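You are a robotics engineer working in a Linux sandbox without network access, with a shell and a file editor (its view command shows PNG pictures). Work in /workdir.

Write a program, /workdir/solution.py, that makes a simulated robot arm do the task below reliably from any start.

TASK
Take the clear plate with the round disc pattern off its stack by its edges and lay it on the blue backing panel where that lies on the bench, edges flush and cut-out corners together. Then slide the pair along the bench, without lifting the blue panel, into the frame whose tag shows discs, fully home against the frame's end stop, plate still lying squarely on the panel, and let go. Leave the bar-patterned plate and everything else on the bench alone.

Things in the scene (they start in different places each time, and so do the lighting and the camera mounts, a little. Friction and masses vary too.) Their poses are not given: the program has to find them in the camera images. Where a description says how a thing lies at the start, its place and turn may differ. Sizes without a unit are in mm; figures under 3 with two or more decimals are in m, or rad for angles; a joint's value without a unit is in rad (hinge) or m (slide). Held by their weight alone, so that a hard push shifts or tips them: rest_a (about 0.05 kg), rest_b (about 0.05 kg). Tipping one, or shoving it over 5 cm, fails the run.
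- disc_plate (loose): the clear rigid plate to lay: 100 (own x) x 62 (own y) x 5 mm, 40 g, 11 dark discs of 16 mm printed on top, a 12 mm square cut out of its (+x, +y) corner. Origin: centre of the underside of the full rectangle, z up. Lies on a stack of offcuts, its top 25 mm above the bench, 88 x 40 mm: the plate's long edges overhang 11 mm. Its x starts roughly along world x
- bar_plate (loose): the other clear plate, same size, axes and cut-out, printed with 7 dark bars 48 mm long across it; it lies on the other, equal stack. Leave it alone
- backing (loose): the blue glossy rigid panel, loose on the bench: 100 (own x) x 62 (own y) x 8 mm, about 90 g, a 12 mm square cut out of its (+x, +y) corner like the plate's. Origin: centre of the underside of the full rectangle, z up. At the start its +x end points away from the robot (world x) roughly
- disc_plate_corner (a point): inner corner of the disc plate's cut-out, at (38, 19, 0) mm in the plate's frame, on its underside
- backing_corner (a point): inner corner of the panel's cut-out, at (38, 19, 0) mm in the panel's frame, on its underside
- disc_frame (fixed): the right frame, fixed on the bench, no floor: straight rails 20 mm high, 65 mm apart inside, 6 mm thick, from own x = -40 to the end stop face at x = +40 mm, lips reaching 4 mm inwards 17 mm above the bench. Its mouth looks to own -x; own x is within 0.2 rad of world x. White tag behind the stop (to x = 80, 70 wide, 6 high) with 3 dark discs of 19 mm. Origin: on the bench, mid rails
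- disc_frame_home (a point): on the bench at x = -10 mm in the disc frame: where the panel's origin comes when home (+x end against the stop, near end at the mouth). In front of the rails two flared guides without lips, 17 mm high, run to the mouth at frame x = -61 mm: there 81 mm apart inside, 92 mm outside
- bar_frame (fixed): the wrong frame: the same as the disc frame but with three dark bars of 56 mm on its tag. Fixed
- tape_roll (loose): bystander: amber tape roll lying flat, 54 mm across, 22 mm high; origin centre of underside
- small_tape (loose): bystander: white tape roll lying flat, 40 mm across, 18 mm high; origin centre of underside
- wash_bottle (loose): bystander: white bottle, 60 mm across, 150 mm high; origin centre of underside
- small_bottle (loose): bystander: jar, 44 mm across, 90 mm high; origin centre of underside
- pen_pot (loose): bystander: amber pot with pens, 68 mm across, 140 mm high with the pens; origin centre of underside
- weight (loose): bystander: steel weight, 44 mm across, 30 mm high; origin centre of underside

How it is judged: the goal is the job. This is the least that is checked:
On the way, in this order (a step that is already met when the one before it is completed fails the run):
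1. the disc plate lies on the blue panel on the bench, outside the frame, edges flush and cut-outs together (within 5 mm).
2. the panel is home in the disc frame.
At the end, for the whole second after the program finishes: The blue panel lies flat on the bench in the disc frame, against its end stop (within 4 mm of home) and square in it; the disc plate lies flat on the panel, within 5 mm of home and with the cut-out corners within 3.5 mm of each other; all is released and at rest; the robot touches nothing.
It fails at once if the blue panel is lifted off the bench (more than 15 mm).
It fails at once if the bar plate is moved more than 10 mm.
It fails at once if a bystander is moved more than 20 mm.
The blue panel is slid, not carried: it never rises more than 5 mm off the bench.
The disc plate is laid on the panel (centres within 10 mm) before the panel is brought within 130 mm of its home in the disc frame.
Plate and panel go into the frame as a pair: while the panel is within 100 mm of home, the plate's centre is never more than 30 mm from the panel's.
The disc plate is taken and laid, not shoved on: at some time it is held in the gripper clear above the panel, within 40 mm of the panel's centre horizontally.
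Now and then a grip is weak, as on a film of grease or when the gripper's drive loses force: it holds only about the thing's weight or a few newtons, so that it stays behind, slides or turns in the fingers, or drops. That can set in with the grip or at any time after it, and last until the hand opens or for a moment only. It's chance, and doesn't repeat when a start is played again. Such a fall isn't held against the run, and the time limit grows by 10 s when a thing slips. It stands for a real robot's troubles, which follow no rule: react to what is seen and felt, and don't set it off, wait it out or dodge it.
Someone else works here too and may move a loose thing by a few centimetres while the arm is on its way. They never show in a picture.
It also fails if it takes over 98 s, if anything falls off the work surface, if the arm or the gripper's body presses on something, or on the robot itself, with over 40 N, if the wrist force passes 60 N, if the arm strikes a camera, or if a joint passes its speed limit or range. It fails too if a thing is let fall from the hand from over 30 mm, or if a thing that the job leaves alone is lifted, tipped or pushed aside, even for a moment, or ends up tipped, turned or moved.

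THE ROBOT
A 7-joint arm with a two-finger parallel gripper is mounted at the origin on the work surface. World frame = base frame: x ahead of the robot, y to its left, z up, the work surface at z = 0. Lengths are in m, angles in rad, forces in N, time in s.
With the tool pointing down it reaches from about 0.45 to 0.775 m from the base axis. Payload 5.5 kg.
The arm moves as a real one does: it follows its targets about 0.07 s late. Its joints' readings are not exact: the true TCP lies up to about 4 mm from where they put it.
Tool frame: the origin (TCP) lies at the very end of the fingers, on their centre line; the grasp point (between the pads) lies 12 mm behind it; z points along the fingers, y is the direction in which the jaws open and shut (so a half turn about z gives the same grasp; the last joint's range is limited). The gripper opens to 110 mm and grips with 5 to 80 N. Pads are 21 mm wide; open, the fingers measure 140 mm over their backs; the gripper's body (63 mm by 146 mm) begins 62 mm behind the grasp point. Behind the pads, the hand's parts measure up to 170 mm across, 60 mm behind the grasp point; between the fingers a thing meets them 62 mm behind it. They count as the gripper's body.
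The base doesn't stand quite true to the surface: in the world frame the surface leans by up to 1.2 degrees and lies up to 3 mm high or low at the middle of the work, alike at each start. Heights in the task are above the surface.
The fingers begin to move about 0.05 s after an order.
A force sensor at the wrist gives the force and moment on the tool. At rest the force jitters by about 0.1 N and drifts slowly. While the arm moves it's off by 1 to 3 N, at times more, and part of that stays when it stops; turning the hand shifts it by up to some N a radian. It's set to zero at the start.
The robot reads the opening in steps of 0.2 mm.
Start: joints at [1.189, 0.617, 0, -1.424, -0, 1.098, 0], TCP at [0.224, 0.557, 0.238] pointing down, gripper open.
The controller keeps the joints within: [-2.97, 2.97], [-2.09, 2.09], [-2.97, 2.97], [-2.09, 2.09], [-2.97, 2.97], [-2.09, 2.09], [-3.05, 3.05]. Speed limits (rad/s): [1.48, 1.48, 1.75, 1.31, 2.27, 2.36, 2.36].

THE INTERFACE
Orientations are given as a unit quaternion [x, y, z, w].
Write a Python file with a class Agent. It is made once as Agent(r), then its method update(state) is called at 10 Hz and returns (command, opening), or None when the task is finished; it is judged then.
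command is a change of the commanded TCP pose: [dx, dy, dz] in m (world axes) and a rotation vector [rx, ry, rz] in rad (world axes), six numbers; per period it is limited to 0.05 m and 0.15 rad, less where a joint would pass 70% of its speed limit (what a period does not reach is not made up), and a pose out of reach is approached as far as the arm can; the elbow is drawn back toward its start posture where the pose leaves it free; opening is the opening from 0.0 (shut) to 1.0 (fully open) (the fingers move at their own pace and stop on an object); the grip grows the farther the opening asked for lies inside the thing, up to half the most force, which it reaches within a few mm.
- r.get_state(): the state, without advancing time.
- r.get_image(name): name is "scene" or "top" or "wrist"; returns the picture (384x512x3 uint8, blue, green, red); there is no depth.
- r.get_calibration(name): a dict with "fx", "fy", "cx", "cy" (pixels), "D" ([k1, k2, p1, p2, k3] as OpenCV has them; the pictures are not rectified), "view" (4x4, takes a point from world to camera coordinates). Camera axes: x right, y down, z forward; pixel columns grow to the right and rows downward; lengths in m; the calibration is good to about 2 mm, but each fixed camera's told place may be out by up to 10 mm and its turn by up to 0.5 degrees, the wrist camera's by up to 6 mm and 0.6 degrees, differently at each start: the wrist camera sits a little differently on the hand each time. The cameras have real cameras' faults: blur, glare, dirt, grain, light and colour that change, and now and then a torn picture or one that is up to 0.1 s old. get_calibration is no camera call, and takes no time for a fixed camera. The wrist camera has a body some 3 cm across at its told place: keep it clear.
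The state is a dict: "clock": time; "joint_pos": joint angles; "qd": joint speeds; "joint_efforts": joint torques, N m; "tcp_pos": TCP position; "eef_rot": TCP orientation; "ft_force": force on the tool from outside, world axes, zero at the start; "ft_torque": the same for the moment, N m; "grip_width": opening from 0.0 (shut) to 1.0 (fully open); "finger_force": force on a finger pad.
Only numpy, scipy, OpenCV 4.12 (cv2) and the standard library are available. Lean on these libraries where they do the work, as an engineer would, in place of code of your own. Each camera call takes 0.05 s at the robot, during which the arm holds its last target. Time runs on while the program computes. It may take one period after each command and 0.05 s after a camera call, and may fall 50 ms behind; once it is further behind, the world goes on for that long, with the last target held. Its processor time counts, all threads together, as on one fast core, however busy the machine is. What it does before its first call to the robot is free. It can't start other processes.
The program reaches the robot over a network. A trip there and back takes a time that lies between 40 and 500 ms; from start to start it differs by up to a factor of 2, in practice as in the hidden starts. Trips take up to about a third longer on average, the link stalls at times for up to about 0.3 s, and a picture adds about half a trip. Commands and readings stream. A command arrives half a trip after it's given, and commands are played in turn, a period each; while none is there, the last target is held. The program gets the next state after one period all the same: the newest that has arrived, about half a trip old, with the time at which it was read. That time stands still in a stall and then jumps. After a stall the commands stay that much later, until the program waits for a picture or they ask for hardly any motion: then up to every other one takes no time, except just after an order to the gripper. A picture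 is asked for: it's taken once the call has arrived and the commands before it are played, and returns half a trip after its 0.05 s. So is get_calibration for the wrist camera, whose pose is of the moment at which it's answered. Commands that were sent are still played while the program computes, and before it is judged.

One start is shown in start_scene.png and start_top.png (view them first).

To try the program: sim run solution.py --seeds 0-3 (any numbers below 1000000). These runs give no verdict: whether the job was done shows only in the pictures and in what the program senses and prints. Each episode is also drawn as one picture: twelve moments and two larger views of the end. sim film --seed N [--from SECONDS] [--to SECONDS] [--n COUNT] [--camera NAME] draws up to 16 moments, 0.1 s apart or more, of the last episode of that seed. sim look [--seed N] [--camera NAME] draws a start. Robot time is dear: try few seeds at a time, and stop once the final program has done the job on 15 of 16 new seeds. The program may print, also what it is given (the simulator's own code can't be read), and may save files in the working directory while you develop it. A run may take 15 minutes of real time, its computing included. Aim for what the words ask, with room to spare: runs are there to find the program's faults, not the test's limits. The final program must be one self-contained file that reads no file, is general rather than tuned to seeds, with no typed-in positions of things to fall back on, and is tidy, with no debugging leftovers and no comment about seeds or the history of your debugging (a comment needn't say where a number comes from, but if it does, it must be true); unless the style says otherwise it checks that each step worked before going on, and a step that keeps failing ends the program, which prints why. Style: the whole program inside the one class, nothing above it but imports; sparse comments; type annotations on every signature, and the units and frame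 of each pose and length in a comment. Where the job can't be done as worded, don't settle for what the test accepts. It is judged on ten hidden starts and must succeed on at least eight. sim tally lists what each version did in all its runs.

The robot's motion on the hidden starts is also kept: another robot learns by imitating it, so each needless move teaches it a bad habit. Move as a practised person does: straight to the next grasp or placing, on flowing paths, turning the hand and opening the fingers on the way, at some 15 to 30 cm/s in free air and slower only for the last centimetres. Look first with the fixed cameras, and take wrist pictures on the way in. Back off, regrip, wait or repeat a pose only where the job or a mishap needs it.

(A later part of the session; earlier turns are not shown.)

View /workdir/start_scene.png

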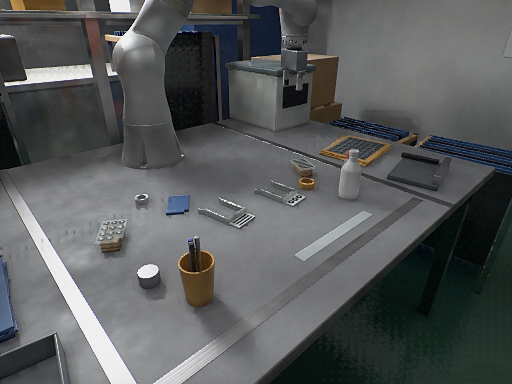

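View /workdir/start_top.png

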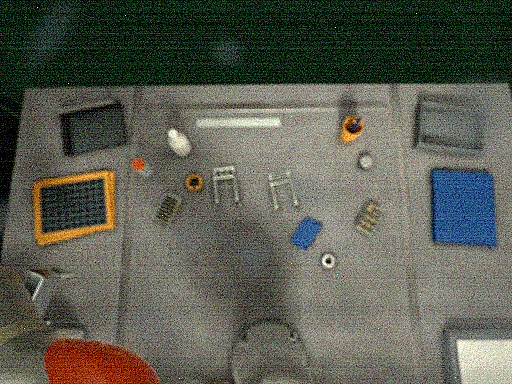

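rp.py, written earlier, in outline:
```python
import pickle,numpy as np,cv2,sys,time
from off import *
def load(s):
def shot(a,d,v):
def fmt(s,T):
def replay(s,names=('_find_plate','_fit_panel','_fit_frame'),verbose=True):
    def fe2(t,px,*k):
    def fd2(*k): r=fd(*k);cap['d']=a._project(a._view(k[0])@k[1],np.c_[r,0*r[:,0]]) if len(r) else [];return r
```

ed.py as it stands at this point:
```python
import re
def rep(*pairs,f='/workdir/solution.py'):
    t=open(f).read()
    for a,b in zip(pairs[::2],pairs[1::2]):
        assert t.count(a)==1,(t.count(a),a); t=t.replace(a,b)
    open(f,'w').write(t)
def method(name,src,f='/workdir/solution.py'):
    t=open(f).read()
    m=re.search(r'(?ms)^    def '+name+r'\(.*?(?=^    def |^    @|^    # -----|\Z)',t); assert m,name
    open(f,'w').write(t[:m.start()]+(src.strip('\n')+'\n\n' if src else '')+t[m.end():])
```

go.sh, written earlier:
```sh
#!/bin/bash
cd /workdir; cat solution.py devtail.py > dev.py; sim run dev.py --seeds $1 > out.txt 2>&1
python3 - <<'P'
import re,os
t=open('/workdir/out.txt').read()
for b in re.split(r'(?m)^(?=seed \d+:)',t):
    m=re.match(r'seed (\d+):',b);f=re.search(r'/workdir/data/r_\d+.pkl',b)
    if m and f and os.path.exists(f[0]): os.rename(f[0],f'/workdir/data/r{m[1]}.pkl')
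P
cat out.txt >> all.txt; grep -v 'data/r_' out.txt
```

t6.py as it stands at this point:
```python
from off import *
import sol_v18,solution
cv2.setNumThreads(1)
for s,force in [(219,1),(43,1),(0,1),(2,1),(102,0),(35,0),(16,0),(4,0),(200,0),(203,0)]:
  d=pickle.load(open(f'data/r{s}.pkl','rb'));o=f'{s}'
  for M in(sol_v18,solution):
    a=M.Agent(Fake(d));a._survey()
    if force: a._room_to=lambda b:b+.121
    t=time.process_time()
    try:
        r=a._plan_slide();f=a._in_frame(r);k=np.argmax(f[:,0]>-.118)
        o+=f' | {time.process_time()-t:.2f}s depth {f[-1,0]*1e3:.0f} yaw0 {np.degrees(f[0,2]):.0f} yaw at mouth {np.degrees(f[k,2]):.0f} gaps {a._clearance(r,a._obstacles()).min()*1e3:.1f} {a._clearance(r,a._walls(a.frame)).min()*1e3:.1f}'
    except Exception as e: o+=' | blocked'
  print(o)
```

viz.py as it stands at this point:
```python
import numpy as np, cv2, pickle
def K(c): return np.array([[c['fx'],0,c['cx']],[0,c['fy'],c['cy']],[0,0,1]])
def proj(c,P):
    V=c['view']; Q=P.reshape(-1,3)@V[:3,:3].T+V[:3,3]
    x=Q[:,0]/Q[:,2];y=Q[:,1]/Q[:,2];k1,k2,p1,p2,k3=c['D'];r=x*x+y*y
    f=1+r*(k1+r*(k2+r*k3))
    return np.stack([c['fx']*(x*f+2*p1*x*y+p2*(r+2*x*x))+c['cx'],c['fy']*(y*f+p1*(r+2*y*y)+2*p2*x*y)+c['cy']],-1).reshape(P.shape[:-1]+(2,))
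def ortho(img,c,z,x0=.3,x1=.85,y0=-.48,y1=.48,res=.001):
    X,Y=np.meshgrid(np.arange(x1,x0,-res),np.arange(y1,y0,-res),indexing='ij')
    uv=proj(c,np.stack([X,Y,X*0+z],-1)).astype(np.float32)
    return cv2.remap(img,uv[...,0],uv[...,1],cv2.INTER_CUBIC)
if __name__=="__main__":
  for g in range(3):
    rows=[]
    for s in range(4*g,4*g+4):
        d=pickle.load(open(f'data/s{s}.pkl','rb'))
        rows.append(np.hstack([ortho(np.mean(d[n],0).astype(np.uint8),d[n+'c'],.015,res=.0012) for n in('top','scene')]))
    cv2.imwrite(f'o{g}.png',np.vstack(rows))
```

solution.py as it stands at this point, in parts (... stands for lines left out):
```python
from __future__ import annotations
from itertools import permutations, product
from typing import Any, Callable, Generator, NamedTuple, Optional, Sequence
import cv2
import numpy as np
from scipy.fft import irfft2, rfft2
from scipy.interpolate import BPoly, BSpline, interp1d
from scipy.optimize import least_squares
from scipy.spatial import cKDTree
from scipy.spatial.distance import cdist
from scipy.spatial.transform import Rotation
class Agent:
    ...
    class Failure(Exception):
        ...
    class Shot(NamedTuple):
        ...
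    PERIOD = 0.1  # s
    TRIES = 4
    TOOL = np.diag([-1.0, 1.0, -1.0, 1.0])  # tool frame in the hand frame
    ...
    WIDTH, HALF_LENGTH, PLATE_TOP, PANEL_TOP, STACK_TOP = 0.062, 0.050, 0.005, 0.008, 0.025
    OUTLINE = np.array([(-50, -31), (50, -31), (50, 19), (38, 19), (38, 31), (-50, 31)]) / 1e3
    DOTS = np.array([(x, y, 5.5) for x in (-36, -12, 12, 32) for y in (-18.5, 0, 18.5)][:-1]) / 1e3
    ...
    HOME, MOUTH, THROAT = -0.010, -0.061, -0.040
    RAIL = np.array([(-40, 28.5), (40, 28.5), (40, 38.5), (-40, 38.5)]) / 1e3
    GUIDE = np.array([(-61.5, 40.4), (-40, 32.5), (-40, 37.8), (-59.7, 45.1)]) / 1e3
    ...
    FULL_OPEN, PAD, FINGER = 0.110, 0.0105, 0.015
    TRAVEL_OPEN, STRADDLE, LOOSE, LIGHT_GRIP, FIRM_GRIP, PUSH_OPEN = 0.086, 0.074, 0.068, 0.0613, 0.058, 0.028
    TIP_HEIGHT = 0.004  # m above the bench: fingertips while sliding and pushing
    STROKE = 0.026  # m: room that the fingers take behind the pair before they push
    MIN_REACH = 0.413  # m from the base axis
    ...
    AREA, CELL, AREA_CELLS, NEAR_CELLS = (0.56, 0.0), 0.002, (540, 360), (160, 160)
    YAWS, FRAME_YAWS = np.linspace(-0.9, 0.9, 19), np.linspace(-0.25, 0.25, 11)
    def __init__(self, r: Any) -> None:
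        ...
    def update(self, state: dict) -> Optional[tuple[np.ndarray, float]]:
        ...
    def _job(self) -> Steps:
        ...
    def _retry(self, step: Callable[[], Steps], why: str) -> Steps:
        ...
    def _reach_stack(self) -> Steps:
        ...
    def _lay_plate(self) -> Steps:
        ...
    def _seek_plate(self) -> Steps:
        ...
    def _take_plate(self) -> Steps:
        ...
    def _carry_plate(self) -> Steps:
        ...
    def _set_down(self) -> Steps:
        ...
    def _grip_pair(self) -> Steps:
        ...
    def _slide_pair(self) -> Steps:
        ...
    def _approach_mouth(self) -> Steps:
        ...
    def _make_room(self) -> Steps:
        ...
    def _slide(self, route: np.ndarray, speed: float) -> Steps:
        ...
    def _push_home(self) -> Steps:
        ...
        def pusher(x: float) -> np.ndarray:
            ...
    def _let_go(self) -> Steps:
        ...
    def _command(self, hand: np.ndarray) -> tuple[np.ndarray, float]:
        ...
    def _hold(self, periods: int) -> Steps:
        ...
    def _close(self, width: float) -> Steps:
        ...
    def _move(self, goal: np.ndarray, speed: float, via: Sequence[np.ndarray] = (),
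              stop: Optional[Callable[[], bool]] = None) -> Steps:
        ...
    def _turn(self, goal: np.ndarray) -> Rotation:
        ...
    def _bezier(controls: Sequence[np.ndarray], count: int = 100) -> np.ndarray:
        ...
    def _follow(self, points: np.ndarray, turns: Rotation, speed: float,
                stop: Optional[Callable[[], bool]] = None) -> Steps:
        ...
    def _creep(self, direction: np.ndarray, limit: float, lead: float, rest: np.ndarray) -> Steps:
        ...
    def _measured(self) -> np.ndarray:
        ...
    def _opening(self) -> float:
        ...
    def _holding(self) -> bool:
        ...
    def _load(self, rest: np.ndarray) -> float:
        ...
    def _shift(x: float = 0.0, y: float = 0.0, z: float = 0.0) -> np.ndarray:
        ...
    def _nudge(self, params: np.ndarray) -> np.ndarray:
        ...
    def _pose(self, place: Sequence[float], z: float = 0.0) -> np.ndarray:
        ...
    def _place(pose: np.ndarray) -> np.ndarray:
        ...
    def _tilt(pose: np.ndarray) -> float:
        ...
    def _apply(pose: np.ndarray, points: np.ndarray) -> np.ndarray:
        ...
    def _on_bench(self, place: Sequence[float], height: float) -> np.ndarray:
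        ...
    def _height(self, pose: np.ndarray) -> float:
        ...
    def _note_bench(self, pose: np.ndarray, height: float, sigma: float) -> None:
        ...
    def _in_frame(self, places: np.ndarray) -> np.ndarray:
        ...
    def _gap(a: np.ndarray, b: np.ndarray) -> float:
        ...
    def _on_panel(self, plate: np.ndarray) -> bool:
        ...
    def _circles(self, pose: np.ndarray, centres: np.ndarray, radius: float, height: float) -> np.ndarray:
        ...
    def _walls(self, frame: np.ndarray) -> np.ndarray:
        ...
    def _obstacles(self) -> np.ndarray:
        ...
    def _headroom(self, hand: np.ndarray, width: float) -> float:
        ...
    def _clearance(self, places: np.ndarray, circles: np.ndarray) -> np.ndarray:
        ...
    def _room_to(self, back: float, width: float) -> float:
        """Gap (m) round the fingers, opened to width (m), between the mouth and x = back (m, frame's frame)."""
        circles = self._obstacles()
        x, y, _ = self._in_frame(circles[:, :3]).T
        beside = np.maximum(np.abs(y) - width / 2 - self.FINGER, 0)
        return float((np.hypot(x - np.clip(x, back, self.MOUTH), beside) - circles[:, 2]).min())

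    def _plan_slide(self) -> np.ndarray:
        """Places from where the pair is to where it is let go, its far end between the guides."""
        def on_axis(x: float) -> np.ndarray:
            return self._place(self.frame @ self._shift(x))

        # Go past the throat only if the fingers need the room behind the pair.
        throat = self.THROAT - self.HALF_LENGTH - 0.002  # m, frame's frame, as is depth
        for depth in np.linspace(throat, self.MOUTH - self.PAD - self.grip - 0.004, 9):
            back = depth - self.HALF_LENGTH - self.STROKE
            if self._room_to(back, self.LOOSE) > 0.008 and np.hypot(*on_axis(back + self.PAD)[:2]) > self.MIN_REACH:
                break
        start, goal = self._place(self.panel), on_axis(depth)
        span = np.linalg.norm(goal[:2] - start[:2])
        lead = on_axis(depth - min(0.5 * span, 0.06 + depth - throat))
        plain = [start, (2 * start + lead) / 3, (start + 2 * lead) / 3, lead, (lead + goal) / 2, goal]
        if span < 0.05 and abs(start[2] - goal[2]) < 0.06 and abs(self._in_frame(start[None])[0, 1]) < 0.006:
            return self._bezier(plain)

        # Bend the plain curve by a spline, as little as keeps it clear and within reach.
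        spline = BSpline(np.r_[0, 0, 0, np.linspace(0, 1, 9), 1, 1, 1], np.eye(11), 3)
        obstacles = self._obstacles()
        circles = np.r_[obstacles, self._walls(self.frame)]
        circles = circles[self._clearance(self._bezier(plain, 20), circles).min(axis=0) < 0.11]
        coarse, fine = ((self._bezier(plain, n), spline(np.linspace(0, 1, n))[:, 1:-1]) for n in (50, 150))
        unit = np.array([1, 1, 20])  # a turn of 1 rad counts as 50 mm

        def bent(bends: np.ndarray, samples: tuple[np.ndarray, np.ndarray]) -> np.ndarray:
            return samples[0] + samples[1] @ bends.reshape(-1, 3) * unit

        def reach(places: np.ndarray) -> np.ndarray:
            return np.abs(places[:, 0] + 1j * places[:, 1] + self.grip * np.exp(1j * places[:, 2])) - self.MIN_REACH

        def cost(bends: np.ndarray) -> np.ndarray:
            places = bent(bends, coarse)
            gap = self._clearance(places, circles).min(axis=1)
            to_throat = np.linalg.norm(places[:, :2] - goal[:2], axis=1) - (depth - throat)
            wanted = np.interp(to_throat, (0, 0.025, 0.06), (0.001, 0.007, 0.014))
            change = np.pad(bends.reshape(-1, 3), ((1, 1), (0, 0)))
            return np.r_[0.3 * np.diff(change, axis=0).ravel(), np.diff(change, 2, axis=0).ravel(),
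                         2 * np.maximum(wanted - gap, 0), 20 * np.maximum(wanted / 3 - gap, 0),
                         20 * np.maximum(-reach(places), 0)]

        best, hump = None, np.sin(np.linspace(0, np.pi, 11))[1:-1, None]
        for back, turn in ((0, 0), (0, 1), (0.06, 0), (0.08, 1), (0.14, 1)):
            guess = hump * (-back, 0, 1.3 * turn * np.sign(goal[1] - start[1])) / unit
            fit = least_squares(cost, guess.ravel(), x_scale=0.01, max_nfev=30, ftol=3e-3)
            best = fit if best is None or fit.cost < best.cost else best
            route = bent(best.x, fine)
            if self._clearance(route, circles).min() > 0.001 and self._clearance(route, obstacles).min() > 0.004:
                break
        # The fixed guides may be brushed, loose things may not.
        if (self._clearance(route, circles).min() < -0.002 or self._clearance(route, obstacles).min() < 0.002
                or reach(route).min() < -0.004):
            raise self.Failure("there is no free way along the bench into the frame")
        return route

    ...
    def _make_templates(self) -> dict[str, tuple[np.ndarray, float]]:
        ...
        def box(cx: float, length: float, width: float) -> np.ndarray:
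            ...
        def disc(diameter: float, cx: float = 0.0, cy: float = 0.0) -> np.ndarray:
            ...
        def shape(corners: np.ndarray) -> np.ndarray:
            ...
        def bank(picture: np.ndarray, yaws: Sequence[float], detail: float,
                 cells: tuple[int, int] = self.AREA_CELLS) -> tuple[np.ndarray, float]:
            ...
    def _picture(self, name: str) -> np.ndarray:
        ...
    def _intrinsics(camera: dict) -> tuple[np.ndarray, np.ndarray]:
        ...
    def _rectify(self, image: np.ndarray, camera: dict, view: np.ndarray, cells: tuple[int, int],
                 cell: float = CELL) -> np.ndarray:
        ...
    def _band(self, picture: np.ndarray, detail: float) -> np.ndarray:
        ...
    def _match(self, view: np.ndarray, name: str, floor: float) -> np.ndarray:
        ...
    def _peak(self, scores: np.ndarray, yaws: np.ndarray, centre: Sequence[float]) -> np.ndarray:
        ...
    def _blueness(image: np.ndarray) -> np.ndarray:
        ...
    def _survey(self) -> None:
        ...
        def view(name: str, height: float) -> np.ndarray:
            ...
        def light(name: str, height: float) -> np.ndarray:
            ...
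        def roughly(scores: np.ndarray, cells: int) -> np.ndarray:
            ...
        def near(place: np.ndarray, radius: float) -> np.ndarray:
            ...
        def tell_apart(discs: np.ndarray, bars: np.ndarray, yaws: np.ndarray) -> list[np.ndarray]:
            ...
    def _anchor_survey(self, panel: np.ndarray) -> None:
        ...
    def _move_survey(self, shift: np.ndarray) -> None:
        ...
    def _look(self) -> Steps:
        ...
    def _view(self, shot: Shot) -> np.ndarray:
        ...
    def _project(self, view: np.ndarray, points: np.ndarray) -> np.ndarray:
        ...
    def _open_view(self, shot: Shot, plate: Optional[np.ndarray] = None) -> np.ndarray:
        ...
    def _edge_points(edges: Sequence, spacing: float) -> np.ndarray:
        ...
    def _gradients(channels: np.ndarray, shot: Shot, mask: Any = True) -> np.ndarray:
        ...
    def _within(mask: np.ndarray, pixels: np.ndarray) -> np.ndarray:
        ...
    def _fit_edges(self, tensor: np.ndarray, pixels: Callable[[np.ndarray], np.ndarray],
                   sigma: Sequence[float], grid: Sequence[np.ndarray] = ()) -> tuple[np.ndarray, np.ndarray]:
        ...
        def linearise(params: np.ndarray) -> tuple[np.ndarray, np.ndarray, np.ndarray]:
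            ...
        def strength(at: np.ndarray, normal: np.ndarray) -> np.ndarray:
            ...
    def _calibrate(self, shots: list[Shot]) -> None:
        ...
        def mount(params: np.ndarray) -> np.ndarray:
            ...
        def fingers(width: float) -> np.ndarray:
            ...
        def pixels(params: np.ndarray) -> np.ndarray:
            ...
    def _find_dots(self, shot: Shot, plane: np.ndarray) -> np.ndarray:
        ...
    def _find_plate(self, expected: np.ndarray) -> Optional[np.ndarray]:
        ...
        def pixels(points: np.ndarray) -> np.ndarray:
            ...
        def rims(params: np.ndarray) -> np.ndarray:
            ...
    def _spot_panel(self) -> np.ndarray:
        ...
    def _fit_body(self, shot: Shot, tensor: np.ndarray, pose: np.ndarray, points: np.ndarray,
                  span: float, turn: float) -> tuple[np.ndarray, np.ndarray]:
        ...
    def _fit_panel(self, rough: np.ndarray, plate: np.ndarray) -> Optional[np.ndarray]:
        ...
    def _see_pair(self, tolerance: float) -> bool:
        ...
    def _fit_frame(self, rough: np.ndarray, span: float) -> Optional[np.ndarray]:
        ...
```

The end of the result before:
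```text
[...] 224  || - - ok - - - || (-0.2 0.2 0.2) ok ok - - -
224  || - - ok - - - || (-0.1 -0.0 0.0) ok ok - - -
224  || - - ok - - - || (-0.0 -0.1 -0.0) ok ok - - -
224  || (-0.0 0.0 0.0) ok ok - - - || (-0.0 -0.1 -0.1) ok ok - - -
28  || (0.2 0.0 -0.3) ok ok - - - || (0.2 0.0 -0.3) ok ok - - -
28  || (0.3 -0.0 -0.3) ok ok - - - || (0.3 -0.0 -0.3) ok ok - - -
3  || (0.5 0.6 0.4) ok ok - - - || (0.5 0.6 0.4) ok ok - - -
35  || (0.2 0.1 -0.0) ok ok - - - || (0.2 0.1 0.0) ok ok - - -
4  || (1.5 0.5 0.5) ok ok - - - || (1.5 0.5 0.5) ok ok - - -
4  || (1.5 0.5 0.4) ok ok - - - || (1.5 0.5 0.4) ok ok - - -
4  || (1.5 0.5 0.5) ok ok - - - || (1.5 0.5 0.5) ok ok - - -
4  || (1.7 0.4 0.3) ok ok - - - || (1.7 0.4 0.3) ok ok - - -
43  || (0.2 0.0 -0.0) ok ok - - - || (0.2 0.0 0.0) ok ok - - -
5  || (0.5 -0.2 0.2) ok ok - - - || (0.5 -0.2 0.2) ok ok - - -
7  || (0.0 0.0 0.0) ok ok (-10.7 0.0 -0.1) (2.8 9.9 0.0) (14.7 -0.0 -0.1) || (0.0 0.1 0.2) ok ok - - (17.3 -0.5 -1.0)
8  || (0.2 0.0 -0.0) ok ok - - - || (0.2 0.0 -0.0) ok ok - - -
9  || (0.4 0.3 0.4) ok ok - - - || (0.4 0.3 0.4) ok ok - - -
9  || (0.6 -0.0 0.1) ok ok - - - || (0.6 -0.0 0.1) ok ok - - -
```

```bash
cd /workdir && sim run solution.py --seeds 224; sim tally | tail -1; sim film --seed 224 --from 13.5 --to 21 --n 16 --camera wrist
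```

```text
seed 224: ran (22.18 s, 0.88 s of it while the program computed)
  peaks (forces smoothed over 0.04 s; joint_speed as a share of its limit): {'wrist_N': 17.73, 'joint_speed': 0.33}
  printed:
    Done: the pair is home.
seed 224 drawn, picture: /workdir/pics/film_99_224.png
1 run
version 21, solution.py as it stands: 1 runs, on seeds 224; peak wrist force 18 N, highest fall 0 mm, largest shift of a thing to be left alone 0 mm
picture: /workdir/pics/part_5_224.png
```

View /workdir/pics/part_5_224.png

```bash
cd /workdir && sed -n 255,365p solution.py; awk 'length>125{print FNR": "length}' solution.py
```

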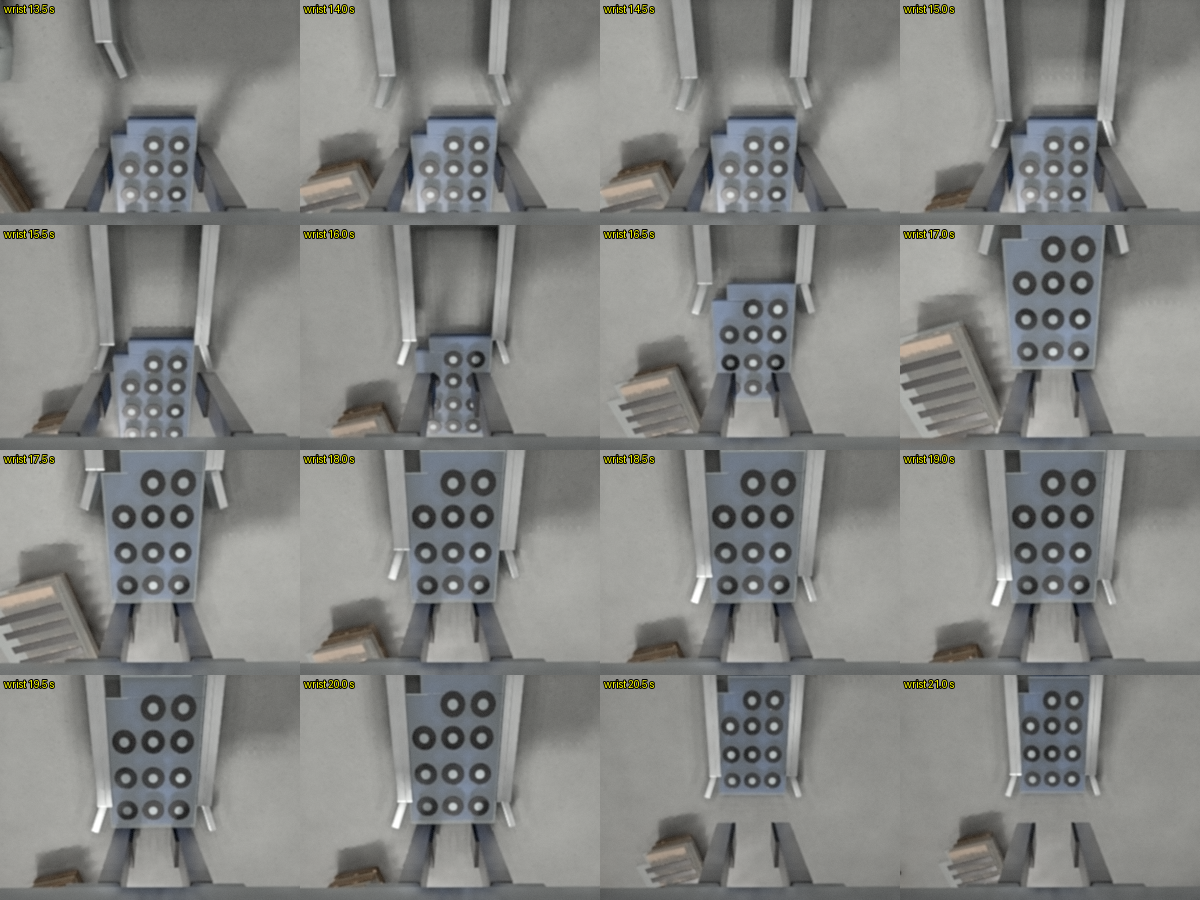

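```text
        yield from self._move(grip, 0.12, [np.r_[grip[:2, 3], self.hand[2, 3]]] * (2 if high else 1))
        self.width = self.LIGHT_GRIP
        yield from self._hold(1)

    def _slide_pair(self) -> Steps:
        trouble = ((yield from self._approach_mouth()) or (yield from self._slide(self._plan_slide(), 0.08))
                   or (yield from self._make_room()))
        if trouble:
            yield from self._let_go()
            self.panel = self._spot_panel()
            if self._see_pair(0.004):
                yield from self._grip_pair()
                yield from self._look()
                self._see_pair(0.004)
            else:
                yield from self._seek_plate()
                yield from self._retry(self._lay_plate, "the plate could not be laid on the panel again")
        return trouble

    def _approach_mouth(self) -> Steps:
        """Slides the pair to just before the mouth and measures frame and pair there."""
        route = self._plan_slide()
        noses = self._in_frame(route + self.HALF_LENGTH * np.c_[np.cos(route[:, 2]), np.sin(route[:, 2]), 0 * route[:, 2]])
        away = np.hypot(np.minimum(noses[:, 0] - self.MOUTH, 0), noses[:, 1])
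        close = (away < 0.008) | (away < 0.06) & (self._clearance(route, self._walls(self.frame)).min(axis=1) < 0.006)
        done, stop = 0, np.argmax(close)
        for _ in range(3):
            trouble = (yield from self._slide(route[done:stop + 1], 0.20)) if stop > done else None
            if trouble:
                return trouble
            yield from self._look()
            frame = self._fit_frame(self.frame, 0.016)
            if frame is None:
                frame = self._fit_frame(self._shift(*self.doubt) @ self.frame, 0.016)
            if frame is not None and self._see_pair(0.004):
                self._move_survey(frame[:2, 3] - self.frame[:2, 3])
                self.frame = frame
                grip = (np.linalg.inv(self.panel) @ self.hand)[0, 3]
                slid, self.grip = abs(grip - self.grip) > 0.010, grip
                return "the pair slid in the fingers" if slid else None
            done, stop = stop, stop + np.argmax(np.linalg.norm(noses[stop:, :2] - noses[stop, :2], axis=1) > 0.006)
        return "frame and pair are not seen at the mouth"

    def _make_room(self) -> Steps:
        """If a thing stands where the fingers must go to push, slides the pair deeper by its near corners."""
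        near_end = self._in_frame(self._place(self.panel)[None])[0, 0] - self.HALF_LENGTH  # m, frame's frame
        if self._room_to(near_end - self.STROKE, self.PUSH_OPEN) > 0.004:
            return None
        if self._room_to(near_end, self.LOOSE) < 0.004:
            raise self.Failure("there is no room for the fingers behind the pair")
        step = self.grip + self.HALF_LENGTH - self.PAD
        self.grip, self.width = self.grip - step, self.LOOSE
        yield from self._hold(1)
        yield from self._move(self.hand @ self._shift(-step), 0.15)
        self.width = self.LIGHT_GRIP
        yield from self._hold(1)
        yield from self._look()
        if not (self._holding() and self._see_pair(0.004)):
            return "the pair is not held by its near corners"
        return (yield from self._slide(np.linspace(self._place(self.panel), self._plan_slide()[-1], 50), 0.08))

    def _slide(self, route: np.ndarray, speed: float) -> Steps:
        """Takes the gripped pair through a row of places at up to speed (m/s), following the bench."""
        grip = np.linalg.inv(self._on_bench(route[0], 0.0)) @ self.hand
        poses = np.array([self._on_bench(place, 0.0) @ grip for place in route])
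        rest = self.state["ft_force"]
        stopped = yield from self._follow(poses[:, :3, 3], Rotation.from_matrix(poses[:, :3, :3]), speed,
                                          lambda: not self._holding() or self._load(rest) > 25)
        self.panel = self.plate = self._on_bench(self._place(self.hand @ np.linalg.inv(grip)), 0.0)
        return "the pair slipped or met something on the way" if stopped else None

    def _push_home(self) -> Steps:
        """Pushes plate and panel together by their near ends, since the fingers do not fit the frame."""
        def pusher(x: float) -> np.ndarray:
            # Hand pose with the fingers against the near end of a pair centred at x (m, frame's frame)
            return self._on_bench(self._place(self.frame @ self._shift(x - self.HALF_LENGTH - self.PAD)), self.TIP_HEIGHT)

        depth = self._in_frame(self._place(self.panel)[None])[0, 0]  # m, frame's frame
        if self.width == self.LIGHT_GRIP:
            # Draw back along the pair's sides or, if a thing stands beside it, go over the top.
            free = self._room_to(depth - self.HALF_LENGTH - self.STROKE, self.LOOSE) > 0.006
            away = self._shift(self.PAD - self.grip - self.HALF_LENGTH - self.STROKE) if free else self._shift(z=0.018)
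            self.width = self.LOOSE
            yield from self._hold(1)
            yield from self._move(self.hand @ away, 0.15)
            self.width = self.PUSH_OPEN
            yield from self._hold(2)
        if self._height(self.hand) > self.PANEL_TOP + self.PLATE_TOP:
            behind = pusher(depth - 0.006)
            yield from self._move(behind, 0.12, [np.r_[behind[:2, 3], self.hand[2, 3]]] * 2)

        rest, touched = self.state["ft_force"], False
        if not (yield from self._move(pusher(self.HOME - 0.004), 0.10, stop=lambda: self._load(rest) > 15)):
            yield from self._look()
            frame = self._fit_frame(self.frame, 0.004)
            plate = self._find_plate(self.frame @ self._shift(self.HOME, z=self.PANEL_TOP))
            self.frame = self.frame if frame is None else frame
            left = (np.linalg.inv(self.hand) @ pusher(self.HOME))[0, 3]
            if plate is not None:
                left = min(left, self._gap(plate, self.frame @ self._shift(self.HOME)))
            rest = self.state["ft_force"]
            if left > 0.0015:
                yield from self._move(self.hand @ self._shift(left - 0.0008), 0.03)
            touched = yield from self._creep(self.frame[:3, 0], 0.004, 0.0008, rest)

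        expected = self.hand @ self._shift(self.PAD + self.HALF_LENGTH, z=self.PANEL_TOP - self.TIP_HEIGHT)
        yield from self._move(self.hand @ self._shift(-0.008, z=0.050), 0.15, [(self.hand @ self._shift(-0.008))[:3, 3]])
        for _ in range(3):
            yield from self._look()
            plate = self._find_plate(expected)
            if plate is not None and self._on_panel(plate):
```

```bash
cd /workdir && sim run solution.py --seeds 228-235 2>&1 | tee final6.txt | grep -v drawn; sim tally | tail -1
```

```text
seed 228: ran (20.12 s, 0.65 s of it while the program computed)
  peaks (forces smoothed over 0.04 s; joint_speed as a share of its limit): {'wrist_N': 20.01, 'joint_speed': 0.43}
  printed:
    Done: the pair is home.
seed 229: ran (19.84 s, 0.99 s of it while the program computed)
  peaks (forces smoothed over 0.04 s; joint_speed as a share of its limit): {'wrist_N': 25.35, 'joint_speed': 0.41}
  printed:
    Done: the pair is home.
seed 230: ran (25.28 s, 1.11 s of it while the program computed)
  peaks (forces smoothed over 0.04 s; joint_speed as a share of its limit): {'wrist_N': 39.47, 'joint_speed': 0.37}
  printed:
    20.0 s: the pair is 13.4 mm from home, end stop felt: True
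    Done: the pair is home.
seed 231: ran (19.99 s, 0.73 s of it while the program computed)
  peaks (forces smoothed over 0.04 s; joint_speed as a share of its limit): {'wrist_N': 16.8, 'joint_speed': 0.37}; upsets: ['backing was moved 26 mm at 3.5 s']
  printed:
    Done: the pair is home.
seed 232: ran (19.21 s, 0.62 s of it while the program computed)
  peaks (forces smoothed over 0.04 s; joint_speed as a share of its limit): {'wrist_N': 18.06, 'joint_speed': 0.35}
  printed:
    Done: the pair is home.
seed 233: ran (20.11 s, 0.49 s of it while the program computed)
  peaks (forces smoothed over 0.04 s; joint_speed as a share of its limit): {'wrist_N': 18.45, 'joint_speed': 0.36}
  printed:
    Done: the pair is home.
seed 234: ran (18.51 s, 0.43 s of it while the program computed)
  peaks (forces smoothed over 0.04 s; joint_speed as a share of its limit): {'wrist_N': 17.76, 'joint_speed': 0.4}; upsets: ['backing was moved 15 mm at 6.2 s']
  printed:
    Done: the pair is home.
seed 235: ran (14.87 s, 0.93 s of it while the program computed)
  peaks (forces smoothed over 0.04 s; joint_speed as a share of its limit): {'wrist_N': 15.87, 'joint_speed': 0.38}; upsets: ['backing was moved 34 mm at 3.8 s']
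  printed:
    Stopped: there is no free way along the bench into the frame
8 run
version 21, solution.py as it stands: 9 runs, on seeds 224,228-235; peak wrist force 40 N, highest fall 1 mm, largest shift of a thing to be left alone 0 mm
```

```bash
cd /workdir && sim film --seed 230 --from 13 --to 24 --n 16 --camera wrist; ./go.sh 230,235; python3 off.py 230 235; python3 -c "
import cv2;i=cv2.imread('o0.png')[:,:1000];cv2.imwrite('o1.png',cv2.resize(i,None,fx=2,fy=2,interpolation=cv2.INTER_CUBIC))"
```

View /workdir/o1.png

View /workdir/pics/part_6_230.png

```text
picture: /workdir/pics/part_6_230.png
seed 230: ran (25.76 s, 1.19 s of it while the program computed)
  peaks (forces smoothed over 0.04 s; joint_speed as a share of its limit): {'wrist_N': 43.23, 'joint_speed': 0.37}
  printed:
      0.0 _survey ['x411.9 y-277.7 yaw6.0 h25.0 tilt0.6', 'x428.2 y-95.5 yaw-1.4 h0.0 tilt0.6', 'x532.3 y8.9 yaw-3.2 h0.0 tilt0.6'] [2427ms]
      5.7 _calibrate [ 4.  -2.4 -2.1] [168ms]
      5.7 _find_plate x404.2 y-287.6 yaw6.1 h25.6 tilt0.2 [102ms]
      5.7 _move_survey [-7.8 -9.9] [0ms]
      5.7 _note_bench (0.025, np.float64(-2.3), array([ 0.5, -0. ,  9.9])) [0ms]
      8.8 _find_plate x398.2 y-104.7 yaw-1.2 h35.4 tilt0.2 [106ms]
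      8.8 _spot_panel x425.1 y-101.5 yaw-1.9 h0.0 tilt0.6 [16ms]
      8.8 _fit_panel x424.5 y-101.7 yaw-1.0 h-0.1 tilt0.6 [80ms]
      8.8 _move_survey [4.  3.7] [0ms]
      9.5-10.8 creep False went 3.02
      11.8 _find_plate x424.4 y-101.6 yaw-1.0 h7.5 tilt0.2 [72ms]
      11.8 _fit_panel x424.3 y-101.1 yaw-1.1 h-0.3 tilt0.6 [47ms]
      11.8 _plan_slide [ 34.5   0.4 -15. ] [1976ms]
      15.0 _fit_frame x528.1 y3.1 yaw-2.9 h-0.2 tilt0.6 [71ms]
      15.0 _find_plate x430.0 y-19.0 yaw50.0 h7.5 tilt0.4 [90ms]
      15.0 _fit_panel x429.8 y-18.4 yaw49.8 h-0.3 tilt0.6 [52ms]
      15.0 _move_survey [-0.5  0.4] [0ms]
      15.0 _plan_slide [103.9   1.1 -15. ] [36ms]
      19.0 _fit_frame x528.6 y3.2 yaw-2.8 h-0.5 tilt0.6 [51ms]
      19.0 _find_plate x510.6 y3.9 yaw-3.2 h7.7 tilt0.2 [80ms]
      19.3-19.5 creep True went -1.53
      20.6 _find_plate x504.9 y4.4 yaw-3.7 h7.7 tilt0.1 [87ms]
    20.6 s: the pair is 13.8 mm from home, end stop felt: True
      22.3 _fit_frame x528.3 y3.3 yaw-2.9 h-0.4 tilt0.6 [63ms]
      22.3 _find_plate x515.2 y5.0 yaw-2.6 h7.7 tilt0.3 [87ms]
      22.6-23.4 creep True went 0.67
      24.4 _find_plate x519.0 y4.7 yaw-2.6 h7.8 tilt0.1 [89ms]
    Done: the pair is home.
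seed 235: ran (15.38 s, 0.9 s of it while the program computed)
  peaks (forces smoothed over 0.04 s; joint_speed as a share of its limit): {'wrist_N': 3.0, 'joint_speed': 0.38}; upsets: ['backing was moved 34 mm at 3.8 s']
  printed:
      0.0 _survey ['x564.3 y-229.4 yaw15.2 h25.0 tilt0.6', 'x519.6 y-37.5 yaw18.6 h0.0 tilt0.6', 'x652.3 y199.3 yaw-10.7 h0.0 tilt0.6'] [2299ms]
      5.7 _calibrate [ 1.2 -4.3  0.2] [121ms]
      5.7 _find_plate x552.7 y-236.8 yaw14.8 h26.1 tilt0.4 [92ms]
      5.7 _move_survey [-11.6  -7.3] [0ms]
      5.7 _note_bench (0.025, np.float64(-1.3), array([ 1. , -0. ,  9.9])) [0ms]
      8.6 _find_plate x487.1 y-52.0 yaw18.6 h35.3 tilt0.6 [79ms]
      8.6 _spot_panel x538.7 y-25.6 yaw18.1 h0.0 tilt0.6 [15ms]
      8.6 _fit_panel x538.4 y-25.4 yaw17.5 h-0.2 tilt0.6 [78ms]
      9.6-11.2 creep False went 3.03
      12.2 _find_plate x538.5 y-25.6 yaw17.4 h7.5 tilt0.6 [94ms]
      12.2 _fit_panel x538.0 y-25.9 yaw17.5 h-0.1 tilt0.6 [51ms]
    Stopped: there is no free way along the bench into the frame
seed 230 drawn, picture: /workdir/pics/film_109_230.png
seed 235 drawn, picture: /workdir/pics/film_109_235.png
2 run
230 1.79 0.532 0.439 plan 2.45 gap 0.0342 -0.0004
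235 1.4 0.682 0.521 plan 2.63 gap 0.0038 0.0
```

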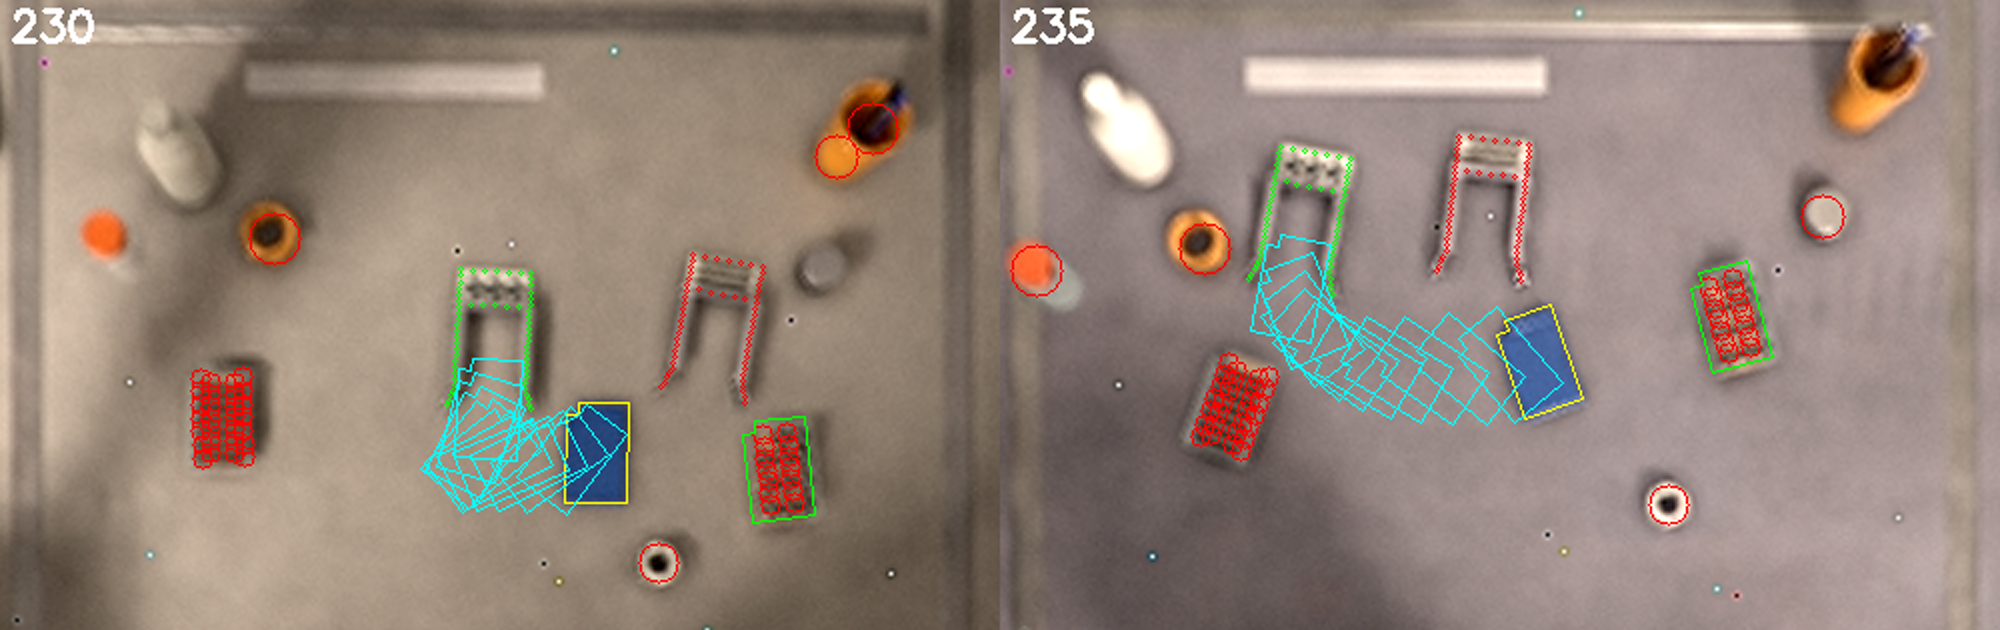

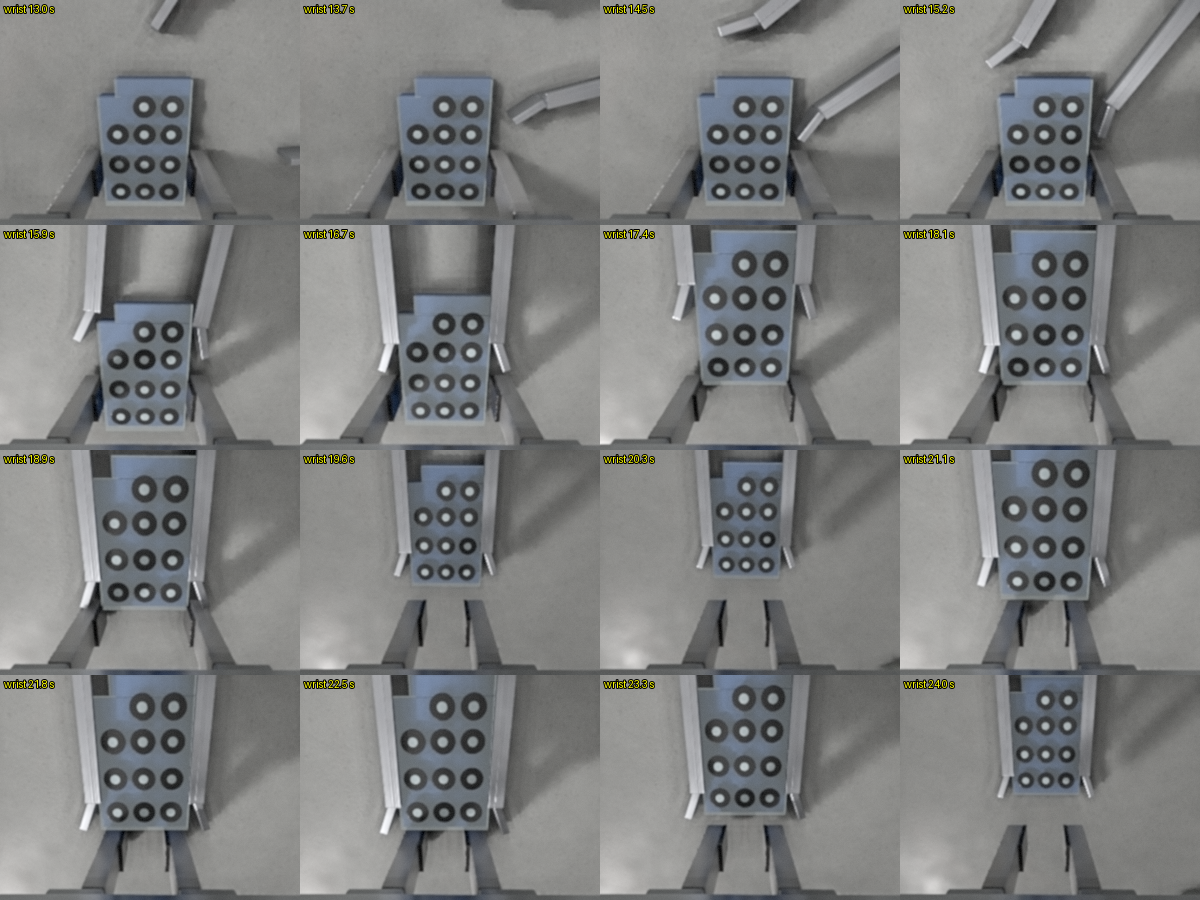

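```bash
cd /workdir && cat > t8.py <<'EOF'
from rp import *
cv2.setNumThreads(1)
src=open('solution.py').read().replace('raise self.Failure("there is no free way along the bench into the frame")','pass');M={};exec(src,M)
for s in sys.argv[1:]:
    f=(glob.glob(f'data/r{s}.pkl')+[f'data/s{s}.pkl'])[0];d=pickle.load(open(f,'rb'));a=M['Agent'](Fake(d));a._survey()
    if 'calls' in d:
        for c in d['calls']:
            if c[0]=='_plan_slide': break
            if c[0]=='_move_survey': a._move_survey(c[1][0])
            if c[0]=='_fit_panel': a.panel=c[3]
    for g in(-.03,-.015,0,.015):
        a.grip=g;t=time.process_time();r=a._plan_slide();t=time.process_time()-t
        O=a._clearance(r,a._obstacles()).min(1);W=a._clearance(r,a._walls(a.frame)).min(1)
        n=a._in_frame(r+.05*np.c_[np.cos(r[:,2]),np.sin(r[:,2]),0*r[:,2]]);away=np.hypot(np.minimum(n[:,0]+.061,0),n[:,1])
        mouth=a._clearance(a._place(a.frame@a._shift(-.111))[None],a._obstacles()).min();x=a._in_frame(r[-1:])[0,0]
        k=np.argmax((away<.008)|(away<.06)&(W<.006))
        print(s,g,f'{t:.1f}s obst {O.min()*1e3:.1f} wall {W.min()*1e3:.1f} at_mouth {mouth*1e3:.0f} | before look: obst {O[:k+1].min()*1e3:.1f} wall {W[:k+1].min()*1e3:.1f} away {away[k]*1e3:.0f} | room push {a._room_to(x-.076,.028)*1e3:.0f} regrip {a._room_to(x-.05,.068)*1e3:.0f}')
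EOF
python3 t8.py 235 200 203 41 6 19 230; python3 - <<'EOF'
import pickle
for s in(224,43,230):
    d=pickle.load(open(f'data/r{s}.pkl','rb'));print(s,[round(float(l[0]['finger_force']),1) for l in d['log'] if abs(l[2]-.028)<1e-6])
EOF
```

```text
235 -0.03 1.7s obst -5.1 wall -0.2 at_mouth -16 | before look: obst -5.1 wall 5.6 away 9 | room push 17 regrip 22
235 -0.015 1.5s obst -6.7 wall 0.1 at_mouth -16 | before look: obst -6.7 wall 5.9 away 19 | room push 5 regrip 22
235 0 2.1s obst -5.4 wall 0.3 at_mouth -16 | before look: obst -5.4 wall 5.5 away 12 | room push -10 regrip 8
235 0.015 1.8s obst -6.1 wall 1.2 at_mouth -16 | before look: obst -6.1 wall 5.8 away 21 | room push -11 regrip -7
200 -0.03 2.1s obst -0.5 wall -1.1 at_mouth -35 | before look: obst 1.3 wall 5.7 away 10 | room push -4 regrip 21
200 -0.015 2.5s obst 1.3 wall 0.3 at_mouth -24 | before look: obst 4.8 wall 6.1 away 8 | room push -18 regrip 6
200 0 1.3s obst -9.8 wall 0.4 at_mouth -24 | before look: obst 4.5 wall 5.8 away 11 | room push -22 regrip -9
200 0.015 1.2s obst -22.6 wall 1.0 at_mouth -24 | before look: obst 6.0 wall 5.2 away 30 | room push -22 regrip -24
203 -0.03 1.8s obst -1.7 wall -1.2 at_mouth -23 | before look: obst 7.1 wall 7.3 away 7 | room push -6 regrip 5
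203 -0.015 1.5s obst -1.9 wall -0.3 at_mouth -24 | before look: obst 7.0 wall 6.0 away 9 | room push -7 regrip -10
203 0 1.1s obst -8.6 wall 0.9 at_mouth -20 | before look: obst 9.3 wall 5.1 away 11 | room push -7 regrip -25
203 0.015 1.0s obst -8.7 wall 0.6 at_mouth -9 | before look: obst 4.3 wall 5.6 away 24 | room push -7 regrip -27
41 -0.03 1.9s obst -13.5 wall -2.7 at_mouth -17 | before look: obst 5.9 wall 5.2 away 51 | room push -9 regrip -11
41 -0.015 2.0s obst -7.3 wall -5.9 at_mouth -16 | before look: obst 13.6 wall 5.3 away 52 | room push -11 regrip -11
41 0 2.7s obst -11.0 wall -7.9 at_mouth -16 | before look: obst 7.8 wall 5.8 away 56 | room push -11 regrip -11
41 0.015 2.4s obst -13.9 wall -2.9 at_mouth -18 | before look: obst 7.6 wall 5.5 away 60 | room push -11 regrip -11
6 -0.03 2.3s obst -29.2 wall -3.0 at_mouth -25 | before look: obst -29.2 wall 2.0 away 58 | room push 9 regrip 18
6 -0.015 2.6s obst -10.4 wall -12.6 at_mouth -25 | before look: obst -10.4 wall 5.0 away 46 | room push -1 regrip 18
6 0 2.6s obst -21.6 wall -10.6 at_mouth -25 | before look: obst -21.6 wall -0.1 away 55 | room push -16 regrip 10
6 0.015 2.5s obst -21.9 wall -17.1 at_mouth -25 | before look: obst -15.1 wall -17.1 away 58 | room push -20 regrip -5
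19 -0.03 2.2s obst -5.7 wall -5.1 at_mouth -37 | before look: obst 4.3 wall 5.4 away 33 | room push 3 regrip 29
19 -0.015 2.2s obst -7.7 wall -4.5 at_mouth -37 | before look: obst 3.0 wall 4.7 away 37 | room push -10 regrip 14
19 0 2.6s obst -10.6 wall -7.7 at_mouth -37 | before look: obst 2.7 wall 4.5 away 40 | room push -10 regrip -1
19 0.015 2.0s obst -16.5 wall -9.2 at_mouth -37 | before look: obst 5.7 wall 5.9 away 41 | room push -10 regrip -10
230 -0.03 1.5s obst 29.0 wall -0.3 at_mouth 123 | before look: obst 29.0 wall 2.1 away 57 | room push 143 regrip 124
230 -0.015 2.1s obst 34.9 wall 0.3 at_mouth 129 | before look: obst 34.9 wall 5.8 away 14 | room push 143 regrip 124
230 0 2.0s obst 34.9 wall 0.8 at_mouth 134 | before look: obst 34.9 wall 5.9 away 16 | room push 139 regrip 124
230 0.015 0.2s obst 34.9 wall 1.7 at_mouth 134 | before look: obst 34.9 wall 7.3 away 8 | room push 134 regrip 124
224 []
43 [0.0, 0.0, 0.0, 0.0, 0.0, 0.0, 0.0, 0.1, 0.1, 0.1, 0.1, 0.1, 0.1, 0.1, 0.1, 0.1, 0.1, 0.1, 0.1, 1.4, 2.8, 3.9, 0.5, 0.0, 0.0, 0.0, 0.0, 0.0, 0.0, 0.0, 0.0]
230 [0.0, 0.0, 0.0, 40.0, 40.0, 40.0, 40.0, 40.0, 40.0, 40.0, 40.0, 40.0, 40.0, 40.0, 40.0, 44.5, 45.4, 41.7, 40.0, 40.0, 40.0, 0.0, 0.0, 0.0, 0.0, 0.0, 0.0, 0.0, 0.0, 0.0, 0.0, 0.0, 0.0, 0.0, 0.0, 0.0, 0.0, 0.0, 0.0, 0.1, 0.1, 0.0, 0.1, 0.1, 0.1, 0.1, 0.1, 0.1, 0.1, 1.5, 2.8, 4.0, 0.0, 0.0, 0.0, 0.0, 0.0, 0.0, 0.0, 0.0, 0.0]
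```

```bash
cd /workdir && cp solution.py sol_v21.py && python3 - <<'EOF'
from ed import rep,method
rep('''        best, hump = None, np.sin(np.linspace(0, np.pi, 11))[1:-1, None]
        for back, turn in ((0, 0), (0, 1), (0.06, 0), (0.08, 1), (0.14, 1)):
            guess = hump * (-back, 0, 1.3 * turn * np.sign(goal[1] - start[1])) / unit
''','''        # Starting guesses: how far (m) to swing back, how far (rad) to turn, and how late on the way
        best = None
        for back, turn, late in ((0, 0, 1), (0, 1.3, 1), (0, 1.3, 2.5), (0.06, 0, 1), (0.08, 1.3, 1), (0.14, 1.3, 1)):
            hump = np.sin(np.pi * np.linspace(0, 1, 11)[1:-1, None] ** late)
            guess = hump * (-back, 0, turn * np.sign(goal[1] - start[1])) / unit
''',
'''            back = depth - self.HALF_LENGTH - self.STROKE
            if self._room_to(back, self.LOOSE) > 0.008 and np.hypot(*on_axis(back + self.PAD)[:2]) > self.MIN_REACH:
''','''            if self._room_to(depth - self.HALF_LENGTH - self.STROKE, self.LOOSE) > 0.008:
''',
'''        circles = self._obstacles()
        x, y, _ =''','''        if np.hypot(*(self.frame @ self._shift(back + self.PAD))[:2, 3]) < self.MIN_REACH:
            return 0.0
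        circles = self._obstacles()
        x, y, _ =''',
'"""If a thing stands where the fingers must go to push, slides the pair deeper by its near corners."""',
'"""If the fingers cannot get behind the pair to push, slides it deeper by its near corners."""',
'''        depth = self._in_frame(self._place(self.panel)[None])[0, 0]  # m, frame's frame
        if self.width''','''        def pinching() -> bool:
            return self.state["finger_force"] > 20

        depth = self._in_frame(self._place(self.panel)[None])[0, 0]  # m, frame's frame
        if self.width''',
'''stop=lambda: self._load(rest) > 15)):''','''stop=lambda: self._load(rest) > 15 or pinching())):''',
'''        expected = self.hand @ self._shift(self.PAD + self.HALF_LENGTH''','''        if pinching():  # the fingers shut on the pair instead of behind it, and must not lift it
            self.width = self.LOOSE
            yield from self._hold(2)
        expected = self.hand @ self._shift(self.PAD + self.HALF_LENGTH''',
'''[(self.hand @ self._shift(-0.008))[:3, 3]])
''','''[(self.hand @ self._shift(-0.008))[:3, 3]])
        self.width = self.PUSH_OPEN
''')
EOF
python3 t8.py 235 200 203 224 102 16 35 103 230 | grep -v -- "-0.03 "
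```

```text
235 -0.015 1.8s obst -6.7 wall 0.1 at_mouth -16 | before look: obst -6.7 wall 5.9 away 19 | room push 5 regrip 22
235 0 2.5s obst -5.4 wall 0.3 at_mouth -16 | before look: obst -5.4 wall 5.5 away 12 | room push -10 regrip 8
235 0.015 2.2s obst -6.1 wall 1.2 at_mouth -16 | before look: obst -6.1 wall 5.8 away 21 | room push -11 regrip -7
200 -0.015 3.2s obst 1.3 wall 0.3 at_mouth -24 | before look: obst 4.8 wall 6.1 away 8 | room push -18 regrip 6
200 0 2.2s obst -9.8 wall 0.4 at_mouth -24 | before look: obst 4.5 wall 5.8 away 11 | room push -22 regrip -9
200 0.015 1.9s obst -22.6 wall 1.0 at_mouth -24 | before look: obst 6.0 wall 5.2 away 30 | room push -22 regrip -24
203 -0.015 1.9s obst -1.9 wall -0.3 at_mouth -24 | before look: obst 7.0 wall 6.0 away 9 | room push -7 regrip -10
203 0 1.6s obst -8.6 wall 0.9 at_mouth -20 | before look: obst 9.3 wall 5.1 away 11 | room push -7 regrip -25
203 0.015 1.3s obst -8.7 wall 0.6 at_mouth -9 | before look: obst 4.3 wall 5.6 away 24 | room push -7 regrip -27
224 -0.015 2.6s obst 5.2 wall 0.2 at_mouth -2 | before look: obst 6.7 wall 6.9 away 7 | room push 15 regrip 3
224 0 0.2s obst 5.3 wall 1.3 at_mouth 3 | before look: obst 7.8 wall 6.9 away 8 | room push 11 regrip -1
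224 0.015 0.0s obst 8.9 wall 1.7 at_mouth 7 | before look: obst 10.1 wall 7.8 away 8 | room push 7 regrip -5
102 -0.015 0.2s obst 10.5 wall 1.5 at_mouth 10 | before look: obst 10.5 wall 15.5 away 7 | room push 16 regrip 35
102 0 0.0s obst 9.5 wall 1.5 at_mouth 10 | before look: obst 9.5 wall 15.1 away 7 | room push 16 regrip 35
102 0.015 0.1s obst 8.5 wall 1.7 at_mouth 10 | before look: obst 8.5 wall 14.6 away 8 | room push 8 regrip 24
16 -0.015 0.7s obst 4.4 wall 1.1 at_mouth 49 | before look: obst 4.4 wall 5.5 away 8 | room push 66 regrip 46
16 0 0.2s obst 4.4 wall 1.6 at_mouth 49 | before look: obst 4.4 wall 7.5 away 7 | room push 66 regrip 46
16 0.015 0.2s obst 4.4 wall 2.1 at_mouth 52 | before look: obst 4.4 wall 8.2 away 8 | room push 66 regrip 46
35 -0.015 0.4s obst 73.9 wall 1.5 at_mouth 86 | before look: obst 94.6 wall 7.4 away 8 | room push 89 regrip 69
35 0 0.4s obst 71.8 wall 1.2 at_mouth 79 | before look: obst 87.4 wall 5.9 away 17 | room push 89 regrip 69
35 0.015 0.3s obst 71.8 wall 1.7 at_mouth 74 | before look: obst 80.5 wall 5.3 away 9 | room push 0 regrip 69
103 -0.015 0.4s obst 5.2 wall 2.4 at_mouth 41 | before look: obst 5.2 wall 12.3 away 8 | room push 53 regrip 33
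103 0 0.3s obst 5.2 wall 2.4 at_mouth 37 | before look: obst 5.2 wall 10.6 away 8 | room push 53 regrip 33
103 0.015 0.3s obst 5.2 wall 2.4 at_mouth 36 | before look: obst 5.2 wall 10.6 away 8 | room push 53 regrip 33
230 -0.015 2.3s obst 34.9 wall 0.3 at_mouth 129 | before look: obst 34.9 wall 5.8 away 14 | room push 0 regrip 124
230 0 1.9s obst 34.9 wall 0.8 at_mouth 134 | before look: obst 34.9 wall 5.9 away 16 | room push 0 regrip 124
230 0.015 0.2s obst 34.9 wall 1.7 at_mouth 134 | before look: obst 34.9 wall 7.3 away 8 | room push 0 regrip 0
```

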